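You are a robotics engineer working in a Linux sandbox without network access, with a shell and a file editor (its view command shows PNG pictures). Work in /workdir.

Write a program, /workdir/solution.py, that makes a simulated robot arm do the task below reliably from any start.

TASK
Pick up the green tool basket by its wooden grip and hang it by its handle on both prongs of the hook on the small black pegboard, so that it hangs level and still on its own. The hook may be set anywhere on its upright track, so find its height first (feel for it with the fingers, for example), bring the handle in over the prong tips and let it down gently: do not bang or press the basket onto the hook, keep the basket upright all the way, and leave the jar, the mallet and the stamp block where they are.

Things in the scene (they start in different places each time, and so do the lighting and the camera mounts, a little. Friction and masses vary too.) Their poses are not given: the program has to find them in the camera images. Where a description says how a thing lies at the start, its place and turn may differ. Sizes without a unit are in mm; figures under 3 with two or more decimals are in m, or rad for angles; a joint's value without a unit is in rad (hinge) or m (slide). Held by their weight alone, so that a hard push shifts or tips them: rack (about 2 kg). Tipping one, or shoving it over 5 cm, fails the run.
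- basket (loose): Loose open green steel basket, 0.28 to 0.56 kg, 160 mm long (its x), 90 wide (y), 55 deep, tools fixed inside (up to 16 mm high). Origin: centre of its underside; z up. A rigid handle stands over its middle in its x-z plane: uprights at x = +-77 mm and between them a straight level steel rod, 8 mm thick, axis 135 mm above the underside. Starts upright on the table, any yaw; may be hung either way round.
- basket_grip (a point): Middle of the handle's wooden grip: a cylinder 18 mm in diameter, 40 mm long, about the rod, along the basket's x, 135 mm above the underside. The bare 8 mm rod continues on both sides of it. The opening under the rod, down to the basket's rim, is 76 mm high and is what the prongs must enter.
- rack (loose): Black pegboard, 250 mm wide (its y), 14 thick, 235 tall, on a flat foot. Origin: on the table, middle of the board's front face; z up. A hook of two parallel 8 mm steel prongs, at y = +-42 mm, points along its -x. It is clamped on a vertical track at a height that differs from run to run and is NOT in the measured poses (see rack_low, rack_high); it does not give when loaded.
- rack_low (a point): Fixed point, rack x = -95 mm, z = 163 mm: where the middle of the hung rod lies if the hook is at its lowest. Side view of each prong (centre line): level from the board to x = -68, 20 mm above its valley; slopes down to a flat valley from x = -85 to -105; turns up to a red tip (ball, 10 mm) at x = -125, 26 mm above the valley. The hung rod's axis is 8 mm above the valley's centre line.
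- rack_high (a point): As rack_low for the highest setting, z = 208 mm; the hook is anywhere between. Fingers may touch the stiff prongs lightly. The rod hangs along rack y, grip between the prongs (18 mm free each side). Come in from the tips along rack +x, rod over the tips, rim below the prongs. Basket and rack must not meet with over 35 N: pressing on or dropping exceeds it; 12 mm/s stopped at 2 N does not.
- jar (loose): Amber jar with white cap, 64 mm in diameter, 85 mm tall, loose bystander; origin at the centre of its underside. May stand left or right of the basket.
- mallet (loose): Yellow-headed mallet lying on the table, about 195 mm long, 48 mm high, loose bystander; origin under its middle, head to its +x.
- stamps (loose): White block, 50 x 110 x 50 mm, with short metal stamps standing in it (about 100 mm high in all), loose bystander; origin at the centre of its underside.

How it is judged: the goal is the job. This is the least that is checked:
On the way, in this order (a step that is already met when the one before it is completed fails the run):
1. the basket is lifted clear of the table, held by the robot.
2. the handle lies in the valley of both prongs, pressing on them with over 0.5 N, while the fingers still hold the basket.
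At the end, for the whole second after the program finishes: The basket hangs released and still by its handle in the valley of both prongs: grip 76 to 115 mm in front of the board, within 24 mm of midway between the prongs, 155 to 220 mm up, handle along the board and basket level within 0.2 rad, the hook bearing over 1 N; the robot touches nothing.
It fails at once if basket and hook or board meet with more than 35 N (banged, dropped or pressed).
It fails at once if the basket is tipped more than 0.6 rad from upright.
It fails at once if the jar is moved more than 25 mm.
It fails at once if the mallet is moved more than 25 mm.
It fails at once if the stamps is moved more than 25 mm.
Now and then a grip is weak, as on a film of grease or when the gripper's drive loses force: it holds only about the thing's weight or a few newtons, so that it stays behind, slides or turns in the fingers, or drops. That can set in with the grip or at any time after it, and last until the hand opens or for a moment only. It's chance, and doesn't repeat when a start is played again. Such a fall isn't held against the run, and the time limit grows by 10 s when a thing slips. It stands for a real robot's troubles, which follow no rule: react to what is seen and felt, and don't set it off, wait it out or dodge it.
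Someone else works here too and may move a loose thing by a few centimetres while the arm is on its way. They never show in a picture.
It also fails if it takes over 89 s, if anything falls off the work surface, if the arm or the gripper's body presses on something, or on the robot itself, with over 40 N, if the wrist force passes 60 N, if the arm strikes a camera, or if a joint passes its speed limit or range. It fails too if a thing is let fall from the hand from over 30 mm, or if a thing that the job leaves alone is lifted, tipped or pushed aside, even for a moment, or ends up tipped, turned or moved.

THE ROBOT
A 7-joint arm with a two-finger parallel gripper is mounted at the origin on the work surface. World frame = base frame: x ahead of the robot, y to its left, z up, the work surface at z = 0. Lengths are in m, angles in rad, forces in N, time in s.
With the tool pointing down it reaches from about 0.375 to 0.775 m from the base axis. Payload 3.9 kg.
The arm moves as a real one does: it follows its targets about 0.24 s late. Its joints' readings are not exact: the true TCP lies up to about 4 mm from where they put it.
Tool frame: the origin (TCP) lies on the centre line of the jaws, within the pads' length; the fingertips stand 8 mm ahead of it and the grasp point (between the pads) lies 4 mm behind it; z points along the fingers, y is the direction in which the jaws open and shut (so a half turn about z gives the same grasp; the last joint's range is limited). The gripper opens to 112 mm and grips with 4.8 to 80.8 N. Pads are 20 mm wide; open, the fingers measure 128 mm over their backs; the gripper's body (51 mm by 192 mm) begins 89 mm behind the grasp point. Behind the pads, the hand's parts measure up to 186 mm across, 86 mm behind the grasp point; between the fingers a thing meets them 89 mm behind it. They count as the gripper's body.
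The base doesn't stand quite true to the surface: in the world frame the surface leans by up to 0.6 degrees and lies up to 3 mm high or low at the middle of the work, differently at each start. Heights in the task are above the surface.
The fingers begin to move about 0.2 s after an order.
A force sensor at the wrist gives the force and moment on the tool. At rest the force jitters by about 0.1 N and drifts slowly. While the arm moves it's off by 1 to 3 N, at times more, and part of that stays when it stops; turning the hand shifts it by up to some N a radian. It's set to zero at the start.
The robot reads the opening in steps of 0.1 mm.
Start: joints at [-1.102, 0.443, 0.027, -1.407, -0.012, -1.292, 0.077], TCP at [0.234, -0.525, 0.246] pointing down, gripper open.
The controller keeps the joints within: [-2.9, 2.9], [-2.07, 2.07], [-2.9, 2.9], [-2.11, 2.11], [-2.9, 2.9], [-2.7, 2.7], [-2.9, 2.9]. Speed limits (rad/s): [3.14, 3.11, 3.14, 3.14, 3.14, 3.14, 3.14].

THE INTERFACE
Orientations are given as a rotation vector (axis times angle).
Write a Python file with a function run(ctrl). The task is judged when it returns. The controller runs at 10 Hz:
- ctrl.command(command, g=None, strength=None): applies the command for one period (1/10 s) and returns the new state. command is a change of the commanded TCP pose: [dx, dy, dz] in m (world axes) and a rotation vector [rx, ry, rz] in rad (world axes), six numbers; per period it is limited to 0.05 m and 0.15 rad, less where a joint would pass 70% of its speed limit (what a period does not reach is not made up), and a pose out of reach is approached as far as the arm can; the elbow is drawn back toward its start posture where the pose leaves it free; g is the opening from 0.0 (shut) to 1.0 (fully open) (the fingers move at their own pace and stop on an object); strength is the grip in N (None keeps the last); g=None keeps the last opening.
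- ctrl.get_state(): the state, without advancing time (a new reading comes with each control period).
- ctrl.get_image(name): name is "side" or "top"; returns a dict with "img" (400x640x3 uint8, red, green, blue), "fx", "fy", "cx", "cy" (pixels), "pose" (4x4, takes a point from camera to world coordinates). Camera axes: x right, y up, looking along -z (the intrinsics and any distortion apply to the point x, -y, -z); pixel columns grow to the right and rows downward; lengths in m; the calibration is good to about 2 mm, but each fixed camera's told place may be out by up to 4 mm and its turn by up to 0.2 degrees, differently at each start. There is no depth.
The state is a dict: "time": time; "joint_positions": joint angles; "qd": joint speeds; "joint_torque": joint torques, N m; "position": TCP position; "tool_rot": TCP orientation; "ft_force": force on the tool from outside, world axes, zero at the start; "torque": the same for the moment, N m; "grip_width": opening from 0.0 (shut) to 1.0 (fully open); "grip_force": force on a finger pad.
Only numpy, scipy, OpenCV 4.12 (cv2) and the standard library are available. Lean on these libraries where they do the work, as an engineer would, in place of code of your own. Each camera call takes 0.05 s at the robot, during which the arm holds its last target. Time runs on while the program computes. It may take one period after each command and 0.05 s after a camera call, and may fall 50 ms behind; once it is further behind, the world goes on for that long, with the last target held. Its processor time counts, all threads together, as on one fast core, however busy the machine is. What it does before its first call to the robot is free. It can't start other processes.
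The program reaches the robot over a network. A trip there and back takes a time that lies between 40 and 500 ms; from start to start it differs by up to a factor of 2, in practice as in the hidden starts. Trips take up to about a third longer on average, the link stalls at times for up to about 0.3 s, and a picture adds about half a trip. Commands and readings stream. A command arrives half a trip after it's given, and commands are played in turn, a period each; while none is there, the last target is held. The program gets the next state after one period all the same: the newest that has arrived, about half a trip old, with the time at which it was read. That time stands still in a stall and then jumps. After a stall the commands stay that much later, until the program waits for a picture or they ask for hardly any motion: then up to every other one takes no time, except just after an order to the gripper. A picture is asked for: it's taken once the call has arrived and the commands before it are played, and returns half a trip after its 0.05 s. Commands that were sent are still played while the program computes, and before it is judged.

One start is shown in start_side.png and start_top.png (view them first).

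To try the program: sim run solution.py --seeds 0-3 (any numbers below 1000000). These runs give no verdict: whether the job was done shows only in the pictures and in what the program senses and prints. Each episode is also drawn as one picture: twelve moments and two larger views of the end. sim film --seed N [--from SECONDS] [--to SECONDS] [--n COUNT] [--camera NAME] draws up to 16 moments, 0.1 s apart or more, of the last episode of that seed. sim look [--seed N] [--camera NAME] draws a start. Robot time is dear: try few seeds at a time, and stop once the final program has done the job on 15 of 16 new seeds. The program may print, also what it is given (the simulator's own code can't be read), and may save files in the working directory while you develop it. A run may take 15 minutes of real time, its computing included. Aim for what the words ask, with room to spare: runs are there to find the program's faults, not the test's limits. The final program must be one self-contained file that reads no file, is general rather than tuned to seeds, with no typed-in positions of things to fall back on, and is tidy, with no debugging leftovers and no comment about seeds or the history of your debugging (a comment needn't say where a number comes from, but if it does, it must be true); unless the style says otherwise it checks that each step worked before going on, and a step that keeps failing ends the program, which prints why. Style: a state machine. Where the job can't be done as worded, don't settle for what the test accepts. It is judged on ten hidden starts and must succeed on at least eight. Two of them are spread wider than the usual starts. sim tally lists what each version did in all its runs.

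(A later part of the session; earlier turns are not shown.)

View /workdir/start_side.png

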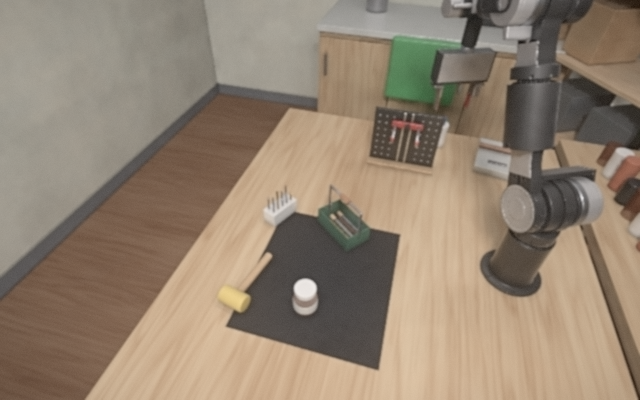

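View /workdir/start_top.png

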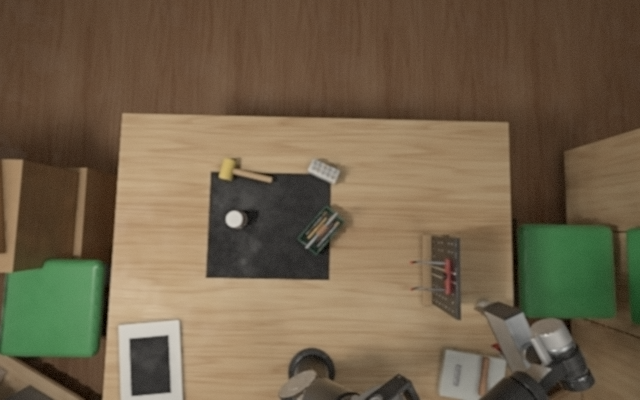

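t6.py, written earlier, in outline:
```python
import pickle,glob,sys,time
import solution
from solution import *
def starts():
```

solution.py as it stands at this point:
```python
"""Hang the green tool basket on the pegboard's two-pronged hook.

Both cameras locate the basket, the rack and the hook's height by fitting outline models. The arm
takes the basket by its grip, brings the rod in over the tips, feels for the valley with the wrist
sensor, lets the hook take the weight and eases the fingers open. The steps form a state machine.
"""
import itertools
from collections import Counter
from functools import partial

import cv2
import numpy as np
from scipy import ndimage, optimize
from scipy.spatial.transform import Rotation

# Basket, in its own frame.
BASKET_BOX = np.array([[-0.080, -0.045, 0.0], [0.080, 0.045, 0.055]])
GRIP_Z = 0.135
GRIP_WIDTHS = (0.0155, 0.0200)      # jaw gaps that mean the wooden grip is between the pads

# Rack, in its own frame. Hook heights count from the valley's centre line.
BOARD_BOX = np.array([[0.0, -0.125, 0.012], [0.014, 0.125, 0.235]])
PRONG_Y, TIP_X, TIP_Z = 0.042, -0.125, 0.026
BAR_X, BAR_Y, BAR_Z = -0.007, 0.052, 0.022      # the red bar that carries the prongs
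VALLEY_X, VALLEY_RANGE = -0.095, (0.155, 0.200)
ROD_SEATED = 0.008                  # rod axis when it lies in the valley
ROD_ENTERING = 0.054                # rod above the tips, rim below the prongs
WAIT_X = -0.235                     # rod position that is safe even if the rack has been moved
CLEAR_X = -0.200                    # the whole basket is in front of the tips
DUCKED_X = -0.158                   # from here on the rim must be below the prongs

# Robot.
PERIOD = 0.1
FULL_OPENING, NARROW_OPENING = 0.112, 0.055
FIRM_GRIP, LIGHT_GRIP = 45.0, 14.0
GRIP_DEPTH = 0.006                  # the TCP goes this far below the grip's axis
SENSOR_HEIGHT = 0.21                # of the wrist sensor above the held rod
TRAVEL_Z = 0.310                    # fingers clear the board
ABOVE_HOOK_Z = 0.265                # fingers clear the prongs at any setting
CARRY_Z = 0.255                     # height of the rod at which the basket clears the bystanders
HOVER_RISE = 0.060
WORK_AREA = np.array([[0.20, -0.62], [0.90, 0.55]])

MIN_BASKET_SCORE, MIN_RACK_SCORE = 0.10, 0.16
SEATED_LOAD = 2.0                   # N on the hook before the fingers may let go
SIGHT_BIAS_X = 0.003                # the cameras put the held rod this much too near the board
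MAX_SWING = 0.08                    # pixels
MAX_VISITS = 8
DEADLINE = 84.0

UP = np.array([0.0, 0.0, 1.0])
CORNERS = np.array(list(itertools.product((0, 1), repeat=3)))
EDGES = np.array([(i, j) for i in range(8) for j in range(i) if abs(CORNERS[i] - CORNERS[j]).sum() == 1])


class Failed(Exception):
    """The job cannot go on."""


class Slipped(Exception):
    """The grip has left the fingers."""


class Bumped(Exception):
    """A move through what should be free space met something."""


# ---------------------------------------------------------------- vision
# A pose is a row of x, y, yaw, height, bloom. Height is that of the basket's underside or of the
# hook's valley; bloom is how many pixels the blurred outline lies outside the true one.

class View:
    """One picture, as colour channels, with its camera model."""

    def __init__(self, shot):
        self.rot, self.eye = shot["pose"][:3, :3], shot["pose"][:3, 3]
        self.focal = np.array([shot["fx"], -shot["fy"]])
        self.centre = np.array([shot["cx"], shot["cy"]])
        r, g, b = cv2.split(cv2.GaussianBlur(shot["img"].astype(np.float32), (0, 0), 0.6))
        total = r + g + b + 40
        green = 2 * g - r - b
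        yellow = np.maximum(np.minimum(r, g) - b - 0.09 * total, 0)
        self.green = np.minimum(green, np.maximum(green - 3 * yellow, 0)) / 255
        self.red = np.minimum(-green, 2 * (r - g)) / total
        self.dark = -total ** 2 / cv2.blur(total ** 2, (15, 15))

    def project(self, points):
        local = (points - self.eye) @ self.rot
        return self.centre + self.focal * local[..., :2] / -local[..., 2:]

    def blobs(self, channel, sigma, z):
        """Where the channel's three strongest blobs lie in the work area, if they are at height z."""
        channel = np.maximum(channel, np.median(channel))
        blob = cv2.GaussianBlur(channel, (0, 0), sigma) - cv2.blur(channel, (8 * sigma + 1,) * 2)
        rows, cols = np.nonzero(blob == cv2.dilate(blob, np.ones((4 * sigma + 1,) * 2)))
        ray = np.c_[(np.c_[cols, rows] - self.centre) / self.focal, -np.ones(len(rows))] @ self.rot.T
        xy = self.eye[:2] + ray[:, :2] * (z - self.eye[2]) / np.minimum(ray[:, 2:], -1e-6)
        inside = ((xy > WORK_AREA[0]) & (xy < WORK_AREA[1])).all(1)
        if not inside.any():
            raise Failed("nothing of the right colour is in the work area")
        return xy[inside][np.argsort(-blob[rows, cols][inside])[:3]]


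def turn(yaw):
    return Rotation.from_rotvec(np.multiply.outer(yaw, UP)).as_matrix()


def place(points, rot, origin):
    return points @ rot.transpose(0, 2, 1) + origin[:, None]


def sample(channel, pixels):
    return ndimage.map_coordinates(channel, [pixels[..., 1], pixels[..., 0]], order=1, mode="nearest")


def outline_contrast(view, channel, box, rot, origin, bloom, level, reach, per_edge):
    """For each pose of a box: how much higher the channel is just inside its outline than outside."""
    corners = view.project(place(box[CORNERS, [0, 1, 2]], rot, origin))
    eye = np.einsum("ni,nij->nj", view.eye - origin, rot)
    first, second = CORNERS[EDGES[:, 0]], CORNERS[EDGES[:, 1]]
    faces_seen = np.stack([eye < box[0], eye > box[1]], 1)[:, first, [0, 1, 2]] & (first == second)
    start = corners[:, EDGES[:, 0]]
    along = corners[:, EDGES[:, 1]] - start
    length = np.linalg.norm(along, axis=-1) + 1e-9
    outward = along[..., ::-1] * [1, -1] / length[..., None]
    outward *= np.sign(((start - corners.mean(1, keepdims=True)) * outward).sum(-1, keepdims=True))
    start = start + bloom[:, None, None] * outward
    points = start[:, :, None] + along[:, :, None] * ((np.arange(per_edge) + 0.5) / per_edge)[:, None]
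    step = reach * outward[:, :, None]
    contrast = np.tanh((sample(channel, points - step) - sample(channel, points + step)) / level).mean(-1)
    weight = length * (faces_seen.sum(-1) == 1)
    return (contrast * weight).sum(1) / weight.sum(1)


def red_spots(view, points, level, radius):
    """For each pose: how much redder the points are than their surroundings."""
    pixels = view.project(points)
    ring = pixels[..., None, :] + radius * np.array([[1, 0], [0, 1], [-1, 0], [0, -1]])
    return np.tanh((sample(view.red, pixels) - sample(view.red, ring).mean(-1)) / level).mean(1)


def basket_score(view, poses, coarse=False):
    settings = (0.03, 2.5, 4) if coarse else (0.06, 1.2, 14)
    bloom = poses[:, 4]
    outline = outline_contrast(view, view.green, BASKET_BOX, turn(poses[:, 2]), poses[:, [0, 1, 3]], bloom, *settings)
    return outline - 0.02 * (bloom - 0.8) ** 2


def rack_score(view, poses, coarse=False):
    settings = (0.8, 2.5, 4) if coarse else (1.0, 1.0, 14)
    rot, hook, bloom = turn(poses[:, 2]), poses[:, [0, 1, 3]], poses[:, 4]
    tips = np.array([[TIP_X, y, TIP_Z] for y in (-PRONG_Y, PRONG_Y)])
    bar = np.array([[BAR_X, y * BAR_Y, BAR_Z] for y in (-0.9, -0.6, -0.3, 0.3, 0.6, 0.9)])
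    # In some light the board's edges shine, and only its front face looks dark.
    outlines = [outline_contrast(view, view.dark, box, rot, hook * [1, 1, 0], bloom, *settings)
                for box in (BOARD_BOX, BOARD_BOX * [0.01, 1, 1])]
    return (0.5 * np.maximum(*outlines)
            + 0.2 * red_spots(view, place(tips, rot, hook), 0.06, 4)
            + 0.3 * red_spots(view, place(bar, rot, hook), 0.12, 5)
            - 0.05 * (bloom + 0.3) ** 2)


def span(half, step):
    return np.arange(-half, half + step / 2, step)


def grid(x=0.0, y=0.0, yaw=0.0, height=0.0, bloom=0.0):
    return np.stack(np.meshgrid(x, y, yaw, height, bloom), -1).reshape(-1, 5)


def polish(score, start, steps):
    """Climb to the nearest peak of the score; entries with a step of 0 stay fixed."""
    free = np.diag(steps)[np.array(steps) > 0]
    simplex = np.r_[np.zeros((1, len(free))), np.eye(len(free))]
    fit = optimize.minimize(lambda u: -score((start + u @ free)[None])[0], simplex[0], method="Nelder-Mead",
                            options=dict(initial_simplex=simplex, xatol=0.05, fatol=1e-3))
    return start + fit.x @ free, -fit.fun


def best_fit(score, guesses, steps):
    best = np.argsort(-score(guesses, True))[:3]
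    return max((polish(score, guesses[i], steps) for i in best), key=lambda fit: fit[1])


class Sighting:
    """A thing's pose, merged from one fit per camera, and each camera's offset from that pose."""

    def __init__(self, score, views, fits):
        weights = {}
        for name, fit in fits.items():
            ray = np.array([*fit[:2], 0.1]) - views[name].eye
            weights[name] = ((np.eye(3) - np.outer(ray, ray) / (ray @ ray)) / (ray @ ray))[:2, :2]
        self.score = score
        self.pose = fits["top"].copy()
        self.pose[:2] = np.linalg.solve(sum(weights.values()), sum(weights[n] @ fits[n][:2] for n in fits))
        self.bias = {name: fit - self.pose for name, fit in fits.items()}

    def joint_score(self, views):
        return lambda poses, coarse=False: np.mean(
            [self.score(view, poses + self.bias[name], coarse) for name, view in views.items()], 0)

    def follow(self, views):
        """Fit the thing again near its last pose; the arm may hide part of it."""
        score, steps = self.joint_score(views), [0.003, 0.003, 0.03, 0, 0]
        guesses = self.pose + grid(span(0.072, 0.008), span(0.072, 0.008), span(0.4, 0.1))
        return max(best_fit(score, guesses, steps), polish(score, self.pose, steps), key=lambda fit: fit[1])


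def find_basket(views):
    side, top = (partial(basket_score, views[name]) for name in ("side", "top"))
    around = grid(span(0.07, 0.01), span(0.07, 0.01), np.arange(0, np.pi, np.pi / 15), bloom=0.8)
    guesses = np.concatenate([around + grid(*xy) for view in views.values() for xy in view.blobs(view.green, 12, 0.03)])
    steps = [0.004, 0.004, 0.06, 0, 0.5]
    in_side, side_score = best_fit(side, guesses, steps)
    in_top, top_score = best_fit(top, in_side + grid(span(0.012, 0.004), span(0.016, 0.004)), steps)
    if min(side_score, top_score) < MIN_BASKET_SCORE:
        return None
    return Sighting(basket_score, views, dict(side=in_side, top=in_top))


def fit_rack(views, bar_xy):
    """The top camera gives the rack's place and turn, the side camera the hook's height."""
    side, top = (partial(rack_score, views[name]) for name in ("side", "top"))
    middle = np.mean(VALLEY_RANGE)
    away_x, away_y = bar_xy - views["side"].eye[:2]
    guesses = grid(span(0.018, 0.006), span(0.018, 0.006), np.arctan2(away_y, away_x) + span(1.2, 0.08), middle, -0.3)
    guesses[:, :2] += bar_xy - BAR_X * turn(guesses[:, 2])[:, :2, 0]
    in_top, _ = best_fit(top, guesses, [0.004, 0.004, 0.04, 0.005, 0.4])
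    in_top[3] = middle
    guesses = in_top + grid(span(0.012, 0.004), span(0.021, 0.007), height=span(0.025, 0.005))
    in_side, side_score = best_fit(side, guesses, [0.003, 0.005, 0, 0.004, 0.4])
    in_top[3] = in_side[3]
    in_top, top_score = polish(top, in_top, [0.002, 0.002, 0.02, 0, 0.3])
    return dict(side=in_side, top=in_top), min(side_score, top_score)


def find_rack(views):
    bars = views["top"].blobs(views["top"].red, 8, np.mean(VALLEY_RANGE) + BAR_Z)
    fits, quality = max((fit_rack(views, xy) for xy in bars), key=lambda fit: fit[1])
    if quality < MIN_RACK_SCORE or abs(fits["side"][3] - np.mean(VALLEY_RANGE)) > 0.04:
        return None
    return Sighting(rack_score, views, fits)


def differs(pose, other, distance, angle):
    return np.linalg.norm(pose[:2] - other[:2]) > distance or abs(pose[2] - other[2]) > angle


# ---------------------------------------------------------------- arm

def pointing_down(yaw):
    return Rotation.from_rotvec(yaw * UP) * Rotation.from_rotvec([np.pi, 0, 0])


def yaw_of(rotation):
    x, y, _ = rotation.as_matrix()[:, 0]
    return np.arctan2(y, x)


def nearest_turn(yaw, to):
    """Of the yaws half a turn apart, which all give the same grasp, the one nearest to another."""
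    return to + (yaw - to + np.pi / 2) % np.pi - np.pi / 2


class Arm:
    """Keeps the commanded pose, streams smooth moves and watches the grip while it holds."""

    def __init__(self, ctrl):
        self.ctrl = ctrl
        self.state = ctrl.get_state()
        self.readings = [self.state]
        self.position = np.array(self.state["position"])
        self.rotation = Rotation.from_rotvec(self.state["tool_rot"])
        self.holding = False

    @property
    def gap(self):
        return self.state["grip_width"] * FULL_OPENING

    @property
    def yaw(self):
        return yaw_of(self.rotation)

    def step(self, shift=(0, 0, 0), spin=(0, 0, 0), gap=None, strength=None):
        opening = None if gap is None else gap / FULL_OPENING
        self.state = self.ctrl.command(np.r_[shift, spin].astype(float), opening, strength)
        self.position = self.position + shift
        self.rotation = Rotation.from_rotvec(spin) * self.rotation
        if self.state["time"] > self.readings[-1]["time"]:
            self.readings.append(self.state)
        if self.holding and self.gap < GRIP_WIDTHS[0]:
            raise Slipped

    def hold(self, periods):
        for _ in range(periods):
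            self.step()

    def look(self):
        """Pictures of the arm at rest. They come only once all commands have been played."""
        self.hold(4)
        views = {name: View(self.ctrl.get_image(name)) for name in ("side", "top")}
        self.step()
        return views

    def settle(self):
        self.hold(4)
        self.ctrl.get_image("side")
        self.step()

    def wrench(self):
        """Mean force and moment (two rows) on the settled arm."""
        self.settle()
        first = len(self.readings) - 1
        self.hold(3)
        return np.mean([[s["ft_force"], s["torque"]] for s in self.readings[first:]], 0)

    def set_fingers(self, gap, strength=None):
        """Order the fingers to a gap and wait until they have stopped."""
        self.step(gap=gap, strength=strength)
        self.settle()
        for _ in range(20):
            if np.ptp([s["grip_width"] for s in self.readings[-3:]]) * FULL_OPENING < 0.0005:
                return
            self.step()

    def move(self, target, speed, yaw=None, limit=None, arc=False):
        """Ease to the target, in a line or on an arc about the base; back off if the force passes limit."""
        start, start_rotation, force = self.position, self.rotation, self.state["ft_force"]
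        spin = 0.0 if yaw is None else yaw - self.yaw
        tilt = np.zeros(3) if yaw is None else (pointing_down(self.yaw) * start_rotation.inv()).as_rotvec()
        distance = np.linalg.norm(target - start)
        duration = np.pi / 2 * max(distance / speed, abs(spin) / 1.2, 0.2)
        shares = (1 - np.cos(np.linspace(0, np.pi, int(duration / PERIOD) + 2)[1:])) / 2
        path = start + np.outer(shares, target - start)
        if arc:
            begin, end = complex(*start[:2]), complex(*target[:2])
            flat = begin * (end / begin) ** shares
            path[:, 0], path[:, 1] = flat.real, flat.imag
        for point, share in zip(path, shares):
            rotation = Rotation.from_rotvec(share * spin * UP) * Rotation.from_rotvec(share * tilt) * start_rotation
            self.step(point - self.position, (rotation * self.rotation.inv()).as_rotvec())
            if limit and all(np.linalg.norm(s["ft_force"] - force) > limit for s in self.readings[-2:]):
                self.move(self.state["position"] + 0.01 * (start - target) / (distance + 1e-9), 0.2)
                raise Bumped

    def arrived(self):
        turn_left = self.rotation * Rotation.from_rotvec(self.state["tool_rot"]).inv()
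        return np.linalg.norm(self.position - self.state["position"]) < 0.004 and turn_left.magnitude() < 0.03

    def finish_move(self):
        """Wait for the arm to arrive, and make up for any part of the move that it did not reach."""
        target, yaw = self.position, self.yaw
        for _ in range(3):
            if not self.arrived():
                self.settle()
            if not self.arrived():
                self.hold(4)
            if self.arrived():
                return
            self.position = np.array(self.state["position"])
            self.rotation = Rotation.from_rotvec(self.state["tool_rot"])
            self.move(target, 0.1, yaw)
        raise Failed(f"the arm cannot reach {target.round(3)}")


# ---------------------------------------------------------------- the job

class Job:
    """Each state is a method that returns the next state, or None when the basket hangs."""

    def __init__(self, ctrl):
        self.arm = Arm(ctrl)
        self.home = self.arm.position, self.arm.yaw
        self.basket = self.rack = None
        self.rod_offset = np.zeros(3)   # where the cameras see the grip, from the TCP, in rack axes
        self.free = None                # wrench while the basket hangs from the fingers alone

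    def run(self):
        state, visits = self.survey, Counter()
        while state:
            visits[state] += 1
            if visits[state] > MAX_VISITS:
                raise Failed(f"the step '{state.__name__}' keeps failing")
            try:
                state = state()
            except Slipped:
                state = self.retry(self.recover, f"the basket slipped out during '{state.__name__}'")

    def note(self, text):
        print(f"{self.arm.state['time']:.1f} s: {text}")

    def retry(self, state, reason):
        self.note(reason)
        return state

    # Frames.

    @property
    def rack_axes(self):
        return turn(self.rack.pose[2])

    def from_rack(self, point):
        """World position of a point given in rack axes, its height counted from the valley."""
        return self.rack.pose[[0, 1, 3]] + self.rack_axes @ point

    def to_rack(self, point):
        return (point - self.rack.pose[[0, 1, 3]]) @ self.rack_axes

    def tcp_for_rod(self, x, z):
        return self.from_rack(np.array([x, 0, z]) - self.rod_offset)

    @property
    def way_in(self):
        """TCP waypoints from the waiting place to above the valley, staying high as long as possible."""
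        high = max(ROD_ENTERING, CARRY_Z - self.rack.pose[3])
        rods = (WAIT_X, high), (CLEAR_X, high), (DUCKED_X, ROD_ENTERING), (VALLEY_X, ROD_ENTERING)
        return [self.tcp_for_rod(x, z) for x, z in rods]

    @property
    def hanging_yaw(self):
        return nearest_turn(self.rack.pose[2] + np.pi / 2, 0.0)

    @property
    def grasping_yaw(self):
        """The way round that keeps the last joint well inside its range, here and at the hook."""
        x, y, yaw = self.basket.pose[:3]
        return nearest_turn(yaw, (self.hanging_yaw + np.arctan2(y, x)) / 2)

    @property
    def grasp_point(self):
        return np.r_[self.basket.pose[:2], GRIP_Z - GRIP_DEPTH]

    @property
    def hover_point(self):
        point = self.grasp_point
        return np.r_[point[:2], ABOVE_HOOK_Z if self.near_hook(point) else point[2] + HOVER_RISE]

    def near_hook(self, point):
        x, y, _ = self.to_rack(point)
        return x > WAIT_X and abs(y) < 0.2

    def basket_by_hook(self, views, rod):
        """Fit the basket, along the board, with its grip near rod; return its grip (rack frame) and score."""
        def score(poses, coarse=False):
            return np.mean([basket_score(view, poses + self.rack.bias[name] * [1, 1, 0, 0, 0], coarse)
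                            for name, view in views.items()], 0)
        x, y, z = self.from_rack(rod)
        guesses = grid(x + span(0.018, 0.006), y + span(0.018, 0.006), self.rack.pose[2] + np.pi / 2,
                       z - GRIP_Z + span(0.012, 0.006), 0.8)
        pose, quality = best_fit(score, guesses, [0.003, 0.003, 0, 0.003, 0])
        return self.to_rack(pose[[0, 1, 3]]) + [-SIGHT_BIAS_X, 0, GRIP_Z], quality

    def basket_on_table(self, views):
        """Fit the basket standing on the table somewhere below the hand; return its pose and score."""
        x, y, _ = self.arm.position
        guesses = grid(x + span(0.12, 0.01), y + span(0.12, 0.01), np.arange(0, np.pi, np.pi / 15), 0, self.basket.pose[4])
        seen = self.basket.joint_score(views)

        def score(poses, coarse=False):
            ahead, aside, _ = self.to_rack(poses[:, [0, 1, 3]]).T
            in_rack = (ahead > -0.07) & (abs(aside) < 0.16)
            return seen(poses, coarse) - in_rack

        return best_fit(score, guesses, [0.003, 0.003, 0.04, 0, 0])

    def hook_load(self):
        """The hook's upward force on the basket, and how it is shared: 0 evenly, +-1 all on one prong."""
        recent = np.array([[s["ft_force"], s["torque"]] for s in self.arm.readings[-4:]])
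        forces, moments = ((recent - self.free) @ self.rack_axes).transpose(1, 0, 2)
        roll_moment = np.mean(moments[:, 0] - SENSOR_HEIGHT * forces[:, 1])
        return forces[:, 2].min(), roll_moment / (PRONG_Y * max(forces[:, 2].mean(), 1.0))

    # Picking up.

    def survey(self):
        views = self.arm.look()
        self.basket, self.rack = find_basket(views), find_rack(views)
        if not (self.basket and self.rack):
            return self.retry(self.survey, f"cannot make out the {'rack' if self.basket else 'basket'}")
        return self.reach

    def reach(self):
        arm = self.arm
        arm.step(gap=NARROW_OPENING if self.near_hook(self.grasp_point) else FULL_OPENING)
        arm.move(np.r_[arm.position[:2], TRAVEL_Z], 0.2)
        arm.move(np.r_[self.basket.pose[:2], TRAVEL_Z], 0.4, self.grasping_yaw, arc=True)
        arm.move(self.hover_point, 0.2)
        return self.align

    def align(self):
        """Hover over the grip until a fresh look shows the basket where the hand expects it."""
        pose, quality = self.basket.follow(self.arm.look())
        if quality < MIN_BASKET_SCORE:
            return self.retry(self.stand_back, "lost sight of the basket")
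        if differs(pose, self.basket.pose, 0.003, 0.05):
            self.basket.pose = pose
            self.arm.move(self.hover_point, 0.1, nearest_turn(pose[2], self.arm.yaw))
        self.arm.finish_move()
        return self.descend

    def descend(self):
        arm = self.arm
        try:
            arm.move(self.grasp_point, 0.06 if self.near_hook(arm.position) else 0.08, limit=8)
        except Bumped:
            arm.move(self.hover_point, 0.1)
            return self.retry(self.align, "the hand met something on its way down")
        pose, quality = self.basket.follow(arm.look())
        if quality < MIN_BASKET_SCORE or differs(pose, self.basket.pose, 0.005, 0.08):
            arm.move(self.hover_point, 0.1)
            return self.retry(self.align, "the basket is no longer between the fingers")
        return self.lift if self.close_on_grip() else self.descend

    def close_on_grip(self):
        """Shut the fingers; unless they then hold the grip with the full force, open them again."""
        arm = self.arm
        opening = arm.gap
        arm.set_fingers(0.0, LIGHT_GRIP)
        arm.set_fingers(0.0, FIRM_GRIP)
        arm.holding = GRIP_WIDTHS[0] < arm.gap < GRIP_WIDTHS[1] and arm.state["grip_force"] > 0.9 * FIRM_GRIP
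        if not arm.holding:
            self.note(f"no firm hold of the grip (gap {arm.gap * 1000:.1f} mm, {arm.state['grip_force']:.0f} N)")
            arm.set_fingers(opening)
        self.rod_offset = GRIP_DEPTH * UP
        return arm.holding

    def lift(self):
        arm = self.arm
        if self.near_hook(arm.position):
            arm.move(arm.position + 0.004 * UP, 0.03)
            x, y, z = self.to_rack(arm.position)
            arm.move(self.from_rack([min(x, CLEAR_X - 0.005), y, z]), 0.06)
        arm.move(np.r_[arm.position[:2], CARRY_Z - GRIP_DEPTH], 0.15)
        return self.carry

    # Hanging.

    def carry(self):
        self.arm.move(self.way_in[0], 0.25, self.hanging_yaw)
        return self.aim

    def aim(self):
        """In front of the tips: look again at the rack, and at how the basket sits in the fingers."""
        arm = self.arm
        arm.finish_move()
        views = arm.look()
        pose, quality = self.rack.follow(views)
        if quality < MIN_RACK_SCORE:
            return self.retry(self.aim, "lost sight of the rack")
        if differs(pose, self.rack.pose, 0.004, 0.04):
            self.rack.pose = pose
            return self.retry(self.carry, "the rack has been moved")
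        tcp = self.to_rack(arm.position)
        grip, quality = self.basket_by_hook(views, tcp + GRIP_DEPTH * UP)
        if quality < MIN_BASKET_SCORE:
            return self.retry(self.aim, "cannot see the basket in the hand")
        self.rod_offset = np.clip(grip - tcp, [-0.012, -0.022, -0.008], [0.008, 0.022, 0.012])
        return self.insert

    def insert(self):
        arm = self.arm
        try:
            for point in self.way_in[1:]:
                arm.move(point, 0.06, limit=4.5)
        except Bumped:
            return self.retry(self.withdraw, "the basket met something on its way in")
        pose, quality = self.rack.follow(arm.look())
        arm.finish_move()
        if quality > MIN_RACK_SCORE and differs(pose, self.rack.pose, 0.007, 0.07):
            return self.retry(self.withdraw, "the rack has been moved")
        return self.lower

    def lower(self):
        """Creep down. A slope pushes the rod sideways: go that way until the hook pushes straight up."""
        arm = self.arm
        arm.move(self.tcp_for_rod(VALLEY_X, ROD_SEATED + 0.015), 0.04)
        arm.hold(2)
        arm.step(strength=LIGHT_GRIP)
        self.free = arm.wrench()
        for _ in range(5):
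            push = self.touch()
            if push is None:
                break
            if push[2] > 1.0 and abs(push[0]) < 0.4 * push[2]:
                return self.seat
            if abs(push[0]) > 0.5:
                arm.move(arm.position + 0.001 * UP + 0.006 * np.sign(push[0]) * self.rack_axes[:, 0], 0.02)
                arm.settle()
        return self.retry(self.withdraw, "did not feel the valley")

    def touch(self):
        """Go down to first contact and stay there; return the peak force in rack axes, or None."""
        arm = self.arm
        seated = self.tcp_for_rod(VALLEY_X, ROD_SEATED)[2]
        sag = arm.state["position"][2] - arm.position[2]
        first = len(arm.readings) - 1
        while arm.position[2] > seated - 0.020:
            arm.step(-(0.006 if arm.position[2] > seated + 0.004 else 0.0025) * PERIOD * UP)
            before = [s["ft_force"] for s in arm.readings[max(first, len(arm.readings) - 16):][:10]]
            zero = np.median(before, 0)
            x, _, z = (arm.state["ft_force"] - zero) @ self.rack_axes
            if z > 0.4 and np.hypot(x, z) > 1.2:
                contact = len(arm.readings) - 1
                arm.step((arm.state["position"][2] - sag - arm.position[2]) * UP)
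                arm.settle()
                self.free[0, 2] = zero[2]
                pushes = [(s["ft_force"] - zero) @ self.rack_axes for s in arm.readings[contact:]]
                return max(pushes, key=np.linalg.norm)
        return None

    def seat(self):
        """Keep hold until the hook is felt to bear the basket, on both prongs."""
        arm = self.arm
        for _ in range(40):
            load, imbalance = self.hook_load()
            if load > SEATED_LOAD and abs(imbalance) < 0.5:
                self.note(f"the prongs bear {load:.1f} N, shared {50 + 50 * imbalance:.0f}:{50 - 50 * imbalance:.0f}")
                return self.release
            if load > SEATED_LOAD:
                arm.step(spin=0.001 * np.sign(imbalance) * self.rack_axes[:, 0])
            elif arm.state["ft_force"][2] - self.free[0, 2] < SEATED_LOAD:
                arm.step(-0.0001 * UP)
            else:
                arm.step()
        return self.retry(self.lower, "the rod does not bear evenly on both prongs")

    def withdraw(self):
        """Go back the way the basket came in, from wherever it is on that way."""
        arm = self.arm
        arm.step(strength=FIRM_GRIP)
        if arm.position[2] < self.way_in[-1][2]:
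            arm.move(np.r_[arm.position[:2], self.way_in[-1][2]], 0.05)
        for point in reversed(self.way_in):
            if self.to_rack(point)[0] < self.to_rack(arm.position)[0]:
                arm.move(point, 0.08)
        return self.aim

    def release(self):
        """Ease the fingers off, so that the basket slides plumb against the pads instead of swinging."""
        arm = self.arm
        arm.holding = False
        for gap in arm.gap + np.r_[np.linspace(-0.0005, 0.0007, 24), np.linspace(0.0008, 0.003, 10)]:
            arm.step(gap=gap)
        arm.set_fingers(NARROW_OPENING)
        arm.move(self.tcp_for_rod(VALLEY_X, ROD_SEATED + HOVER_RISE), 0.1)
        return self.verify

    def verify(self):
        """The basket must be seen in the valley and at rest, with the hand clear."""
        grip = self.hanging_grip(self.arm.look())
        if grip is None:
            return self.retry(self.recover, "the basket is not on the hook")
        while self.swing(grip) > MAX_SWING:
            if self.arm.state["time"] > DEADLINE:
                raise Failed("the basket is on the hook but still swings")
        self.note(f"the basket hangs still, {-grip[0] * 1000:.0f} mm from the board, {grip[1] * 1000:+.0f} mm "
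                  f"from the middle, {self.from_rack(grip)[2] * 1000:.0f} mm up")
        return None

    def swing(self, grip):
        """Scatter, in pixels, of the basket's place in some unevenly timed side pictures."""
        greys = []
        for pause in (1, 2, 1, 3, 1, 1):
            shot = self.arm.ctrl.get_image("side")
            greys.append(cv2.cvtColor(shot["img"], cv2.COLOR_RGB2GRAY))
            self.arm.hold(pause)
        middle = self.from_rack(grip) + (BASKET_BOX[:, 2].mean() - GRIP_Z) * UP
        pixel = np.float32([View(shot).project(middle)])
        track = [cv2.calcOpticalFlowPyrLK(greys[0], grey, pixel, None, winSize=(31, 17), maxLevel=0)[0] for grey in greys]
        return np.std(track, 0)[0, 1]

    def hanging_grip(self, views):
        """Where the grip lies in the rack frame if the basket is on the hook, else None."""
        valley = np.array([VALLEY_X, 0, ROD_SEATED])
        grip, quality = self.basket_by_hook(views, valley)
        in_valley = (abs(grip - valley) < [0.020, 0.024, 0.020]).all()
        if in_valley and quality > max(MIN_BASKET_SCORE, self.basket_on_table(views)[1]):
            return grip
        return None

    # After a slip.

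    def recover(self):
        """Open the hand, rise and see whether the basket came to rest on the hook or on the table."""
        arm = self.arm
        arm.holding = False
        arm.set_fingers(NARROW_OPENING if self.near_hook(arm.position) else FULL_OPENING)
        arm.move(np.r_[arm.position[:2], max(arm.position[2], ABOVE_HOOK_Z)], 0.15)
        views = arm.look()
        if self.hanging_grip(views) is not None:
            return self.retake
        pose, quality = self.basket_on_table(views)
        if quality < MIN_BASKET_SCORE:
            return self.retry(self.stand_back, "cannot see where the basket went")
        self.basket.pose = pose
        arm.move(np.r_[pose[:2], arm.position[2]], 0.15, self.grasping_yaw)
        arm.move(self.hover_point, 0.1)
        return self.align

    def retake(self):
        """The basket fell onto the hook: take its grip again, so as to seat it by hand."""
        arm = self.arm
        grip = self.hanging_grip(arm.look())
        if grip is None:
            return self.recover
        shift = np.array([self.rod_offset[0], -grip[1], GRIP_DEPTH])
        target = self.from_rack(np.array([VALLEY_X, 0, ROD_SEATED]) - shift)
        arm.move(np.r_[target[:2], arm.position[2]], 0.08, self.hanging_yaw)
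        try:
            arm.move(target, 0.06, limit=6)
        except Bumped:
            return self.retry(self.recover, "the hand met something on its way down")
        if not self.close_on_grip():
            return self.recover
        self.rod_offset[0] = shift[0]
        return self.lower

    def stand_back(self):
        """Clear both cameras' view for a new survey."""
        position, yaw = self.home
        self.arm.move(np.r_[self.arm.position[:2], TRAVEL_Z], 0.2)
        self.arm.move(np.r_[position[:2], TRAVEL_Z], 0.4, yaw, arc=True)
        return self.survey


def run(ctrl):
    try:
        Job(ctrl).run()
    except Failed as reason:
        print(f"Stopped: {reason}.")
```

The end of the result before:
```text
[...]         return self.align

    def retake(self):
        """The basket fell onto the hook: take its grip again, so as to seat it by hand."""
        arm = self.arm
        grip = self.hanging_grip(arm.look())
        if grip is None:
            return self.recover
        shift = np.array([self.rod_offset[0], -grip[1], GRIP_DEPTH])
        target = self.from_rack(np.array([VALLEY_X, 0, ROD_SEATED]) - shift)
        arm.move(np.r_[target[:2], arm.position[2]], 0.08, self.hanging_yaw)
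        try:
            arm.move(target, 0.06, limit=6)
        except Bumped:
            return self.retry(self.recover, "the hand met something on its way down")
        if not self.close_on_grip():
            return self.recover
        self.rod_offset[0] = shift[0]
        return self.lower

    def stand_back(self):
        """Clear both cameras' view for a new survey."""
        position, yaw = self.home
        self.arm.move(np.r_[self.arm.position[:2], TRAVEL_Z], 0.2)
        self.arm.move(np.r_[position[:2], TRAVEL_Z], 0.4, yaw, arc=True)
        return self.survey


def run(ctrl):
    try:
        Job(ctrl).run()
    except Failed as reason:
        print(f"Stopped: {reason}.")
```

```bash
cd /workdir; sed -i 's/differs(pose, self.basket.pose, 0.005, 0.08)/differs(pose, self.basket.pose, 0.007, 0.1)/' solution.py; sim run solution.py --seeds 100-107
```

```text
seed 100: ran (40.18 s, 1.38 s of it while the program computed)
  peaks (forces smoothed over 0.04 s; joint_speed as a share of its limit): {'wrist_N': 4.76, 'joint_speed': 0.3}
  printed:
    30.4 s: the prongs bear 5.1 N, shared 39:61
    38.8 s: the basket hangs still, 97 mm from the board, -0 mm from the middle, 204 mm up
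seed 101: ran (40.43 s, 1.31 s of it while the program computed)
  peaks (forces smoothed over 0.04 s; joint_speed as a share of its limit): {'wrist_N': 3.78, 'joint_speed': 0.23}
  printed:
    30.8 s: the prongs bear 4.3 N, shared 53:47
    39.0 s: the basket hangs still, 95 mm from the board, +0 mm from the middle, 173 mm up
seed 102: ran (40.42 s, 1.32 s of it while the program computed)
  peaks (forces smoothed over 0.04 s; joint_speed as a share of its limit): {'wrist_N': 5.21, 'joint_speed': 0.21}; upsets: ['basket was moved 26 mm at 6.2 s']
  printed:
    30.9 s: the prongs bear 6.1 N, shared 51:49
    39.0 s: the basket hangs still, 96 mm from the board, +2 mm from the middle, 193 mm up
seed 103: ran (40.04 s, 1.36 s of it while the program computed)
  peaks (forces smoothed over 0.04 s; joint_speed as a share of its limit): {'wrist_N': 6.83, 'joint_speed': 0.17}; upsets: ['basket was moved 18 mm at 6.4 s']
  printed:
    30.7 s: the prongs bear 4.3 N, shared 39:61
    38.7 s: the basket hangs still, 93 mm from the board, -3 mm from the middle, 199 mm up
seed 104: ran (63.22 s, 1.79 s of it while the program computed)
  peaks (forces smoothed over 0.04 s; joint_speed as a share of its limit): {'wrist_N': 8.81, 'joint_speed': 0.19}
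  printed:
    19.2 s: the basket met something on its way in
    22.9 s: the rack has been moved
    28.8 s: the basket met something on its way in
    32.9 s: the rack has been moved
    53.5 s: the prongs bear 3.7 N, shared 66:34
    61.8 s: the basket hangs still, 97 mm from the board, +1 mm from the middle, 174 mm up
seed 105: ran (42.78 s, 1.21 s of it while the program computed)
  peaks (forces smoothed over 0.04 s; joint_speed as a share of its limit): {'wrist_N': 5.87, 'joint_speed': 0.28}; upsets: ['basket was moved 29 mm at 6.9 s']
  printed:
    33.2 s: the prongs bear 2.6 N, shared 27:73
    41.4 s: the basket hangs still, 90 mm from the board, +1 mm from the middle, 176 mm up
seed 106: ran (45.02 s, 1.29 s of it while the program computed)
  peaks (forces smoothed over 0.04 s; joint_speed as a share of its limit): {'wrist_N': 4.85, 'joint_speed': 0.19}
  printed:
    12.1 s: no firm hold of the grip (gap 17.4 mm, 23 N)
    35.4 s: the prongs bear 5.2 N, shared 50:50
    43.6 s: the basket hangs still, 96 mm from the board, +2 mm from the middle, 204 mm up
seed 107: ran (36.67 s, 1.21 s of it while the program computed)
  peaks (forces smoothed over 0.04 s; joint_speed as a share of its limit): {'wrist_N': 5.11, 'joint_speed': 0.33}
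  printed:
    26.9 s: the prongs bear 4.2 N, shared 37:63
    35.3 s: the basket hangs still, 95 mm from the board, +2 mm from the middle, 176 mm up
seed 100 drawn, picture: /workdir/pics/film_42_100.png
seed 101 drawn, picture: /workdir/pics/film_42_101.png
seed 102 drawn, picture: /workdir/pics/film_42_102.png
seed 103 drawn, picture: /workdir/pics/film_42_103.png
seed 104 drawn, picture: /workdir/pics/film_42_104.png
seed 105 drawn, picture: /workdir/pics/film_42_105.png
seed 106 drawn, picture: /workdir/pics/film_42_106.png
seed 107 drawn, picture: /workdir/pics/film_42_107.png
8 run
```

```bash
cd /workdir; sim film --seed 104 --from 15 --to 21 --n 12 --camera side; (cat solution.py dev_tail.py; echo EXTRA=0) > dev.py; sim run dev.py --seeds 104
```

View /workdir/pics/film_42_104.png

```text
picture: /workdir/pics/part_0_104.png
seed 104: ran (64.02 s, 1.77 s of it while the program computed)
  peaks (forces smoothed over 0.04 s; joint_speed as a share of its limit): {'wrist_N': 8.7, 'joint_speed': 0.19}
  printed:
        follow align [-0.36 -0.22  5.48] 0.48
        follow descend [-0.32 -0.51  2.46] 0.45
        follow aim [ 1.36 -0.46 -1.74] 0.47
        basket_by_hook 15.5 (array([-212.38,   13.82,   48.19]), 0.24)
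    19.2 s: the basket met something on its way in
        follow aim [ -3.38 -17.52  12.44] 0.50
    22.9 s: the rack has been moved
        follow aim [-0.35  0.31  6.06] 0.44
        basket_by_hook 24.9 (array([-218.61,   -0.33,   62.39]), 0.27)
    28.8 s: the basket met something on its way in
        follow aim [ -4.55 -20.5   20.05] 0.47
    32.9 s: the rack has been moved
        follow aim [0.21 0.03 4.41] 0.43
        basket_by_hook 34.9 (array([-244.03,  -10.95,   84.2 ]), 0.22)
        follow insert [ 2.01 -0.26 -2.64] 0.26
        touch 42.9 (array([-0.41, -0.69,  5.7 ]), array([-95.  ,   0.  ,  -8.63]))
    54.2 s: the prongs bear 5.4 N, shared 61:39
        basket_by_hook 60.7 (array([-96.04,  -1.68,  -9.51]), 0.27)
        basket_on_table 60.7 (array([ 620.92, -246.09, 1509.76]), 0.16)
        swing 60.7 0.008
    62.6 s: the basket hangs still, 96 mm from the board, -2 mm from the middle, 172 mm up
    DONE 62.6
    survey@0.0 reach@0.8 align@6.2 descend@7.0 lift@11.1 carry@12.4 aim@14.0 insert@15.5 withdraw@19.2 aim@21.4 carry@22.9 aim@23.4 insert@24.9 withdraw@28.8 aim@31.4 carry@32.9 aim@33.4 insert@34.9 lower@40.1 seat@54.2 release@54.2 verify@59.9
        loads 1 ['5.4/0.22'] max hook Fz 5.7
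    data/r_6303.pkl [ 531.44  126.78  -98.5     0.   1012.37] [  630.31  -319.18 -1760.85   181.83  -426.09]
seed 104 drawn, picture: /workdir/pics/film_43_104.png
1 run
```

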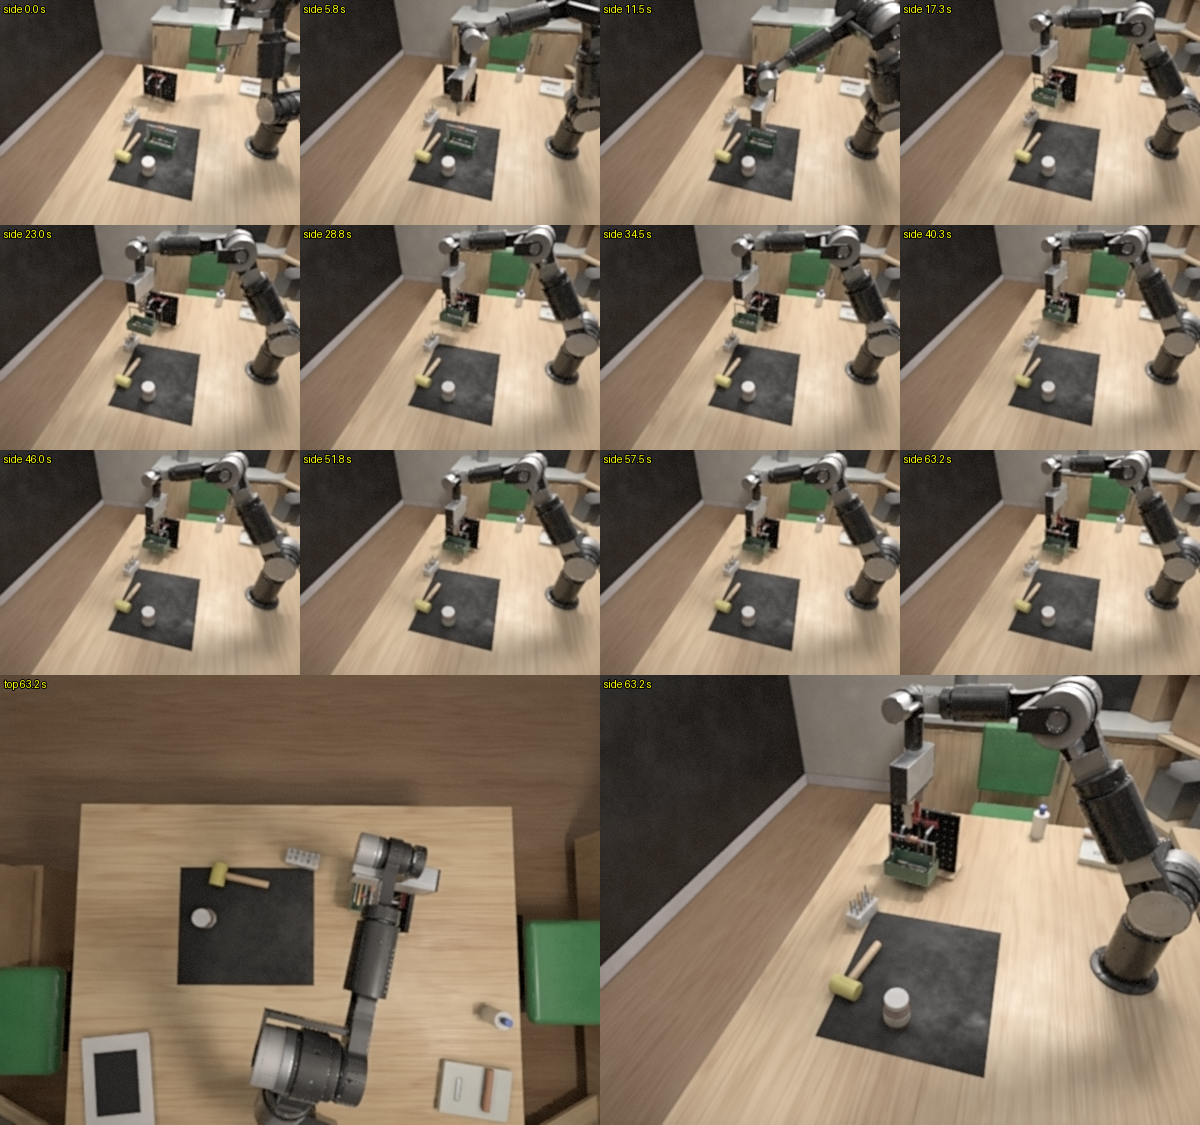

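```bash
cd /workdir; cat > t9.py <<'E'
from t6 import *
L,S,b,r,*_=pickle.load(open('data/r_6303.pkl','rb'))
sh={n:x for t,n,x,st in S[:2]}; V={n:View(x) for n,x in sh.items()}; R=find_rack(V); print(R.pose*1e3,{k:v*1e3 for k,v in R.bias.items()})
a=[ov(sh[n],R.pose+R.bias[n]) for n in V]
for (t,n,x,st),(t2,n2,x2,_) in zip(S,S[1:]):
    if n2=='top' and t=='aim':
        for y in (x,x2):
            c=View(y).project(st['position']-[0,0,.06]).astype(int); a.append(cv2.resize(y['img'][c[1]-45:c[1]+45,c[0]-45:c[0]+45,::-1],None,fx=5,fy=5,interpolation=cv2.INTER_CUBIC))
        break
cv2.imwrite('z1.png',np.hstack(a))
np.set_printoptions(precision=2)
p=R.pose+R.bias['side']
for dy in (-.02,-.01,0,.01,.02):
    print(dy,np.array([rack_score(V['side'],(p+[0,dy,0,dh,0])[None])[0] for dh in span(.03,.005)]))
E
python3 t9.py
```

View /workdir/z1.png

```text
[  638.  -281. -1793.   182.  -426.] {'side': array([  0.,  -5.,   2.,   0., 262.]), 'top': array([0., 1., 0., 0., 0.])}
-0.02 [ 0.06  0.15  0.25  0.28  0.22  0.1  -0.02 -0.07 -0.07 -0.06 -0.06 -0.05 -0.02]
-0.01 [0.25 0.28 0.37 0.44 0.49 0.47 0.36 0.23 0.14 0.13 0.13 0.14 0.15]
0 [0.34 0.38 0.42 0.48 0.54 0.58 0.61 0.55 0.4  0.27 0.23 0.23 0.24]
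0.01 [0.24 0.26 0.31 0.37 0.42 0.46 0.49 0.52 0.5  0.38 0.24 0.17 0.16]
0.02 [0.13 0.15 0.16 0.2  0.26 0.31 0.34 0.36 0.38 0.38 0.33 0.2  0.1 ]
```

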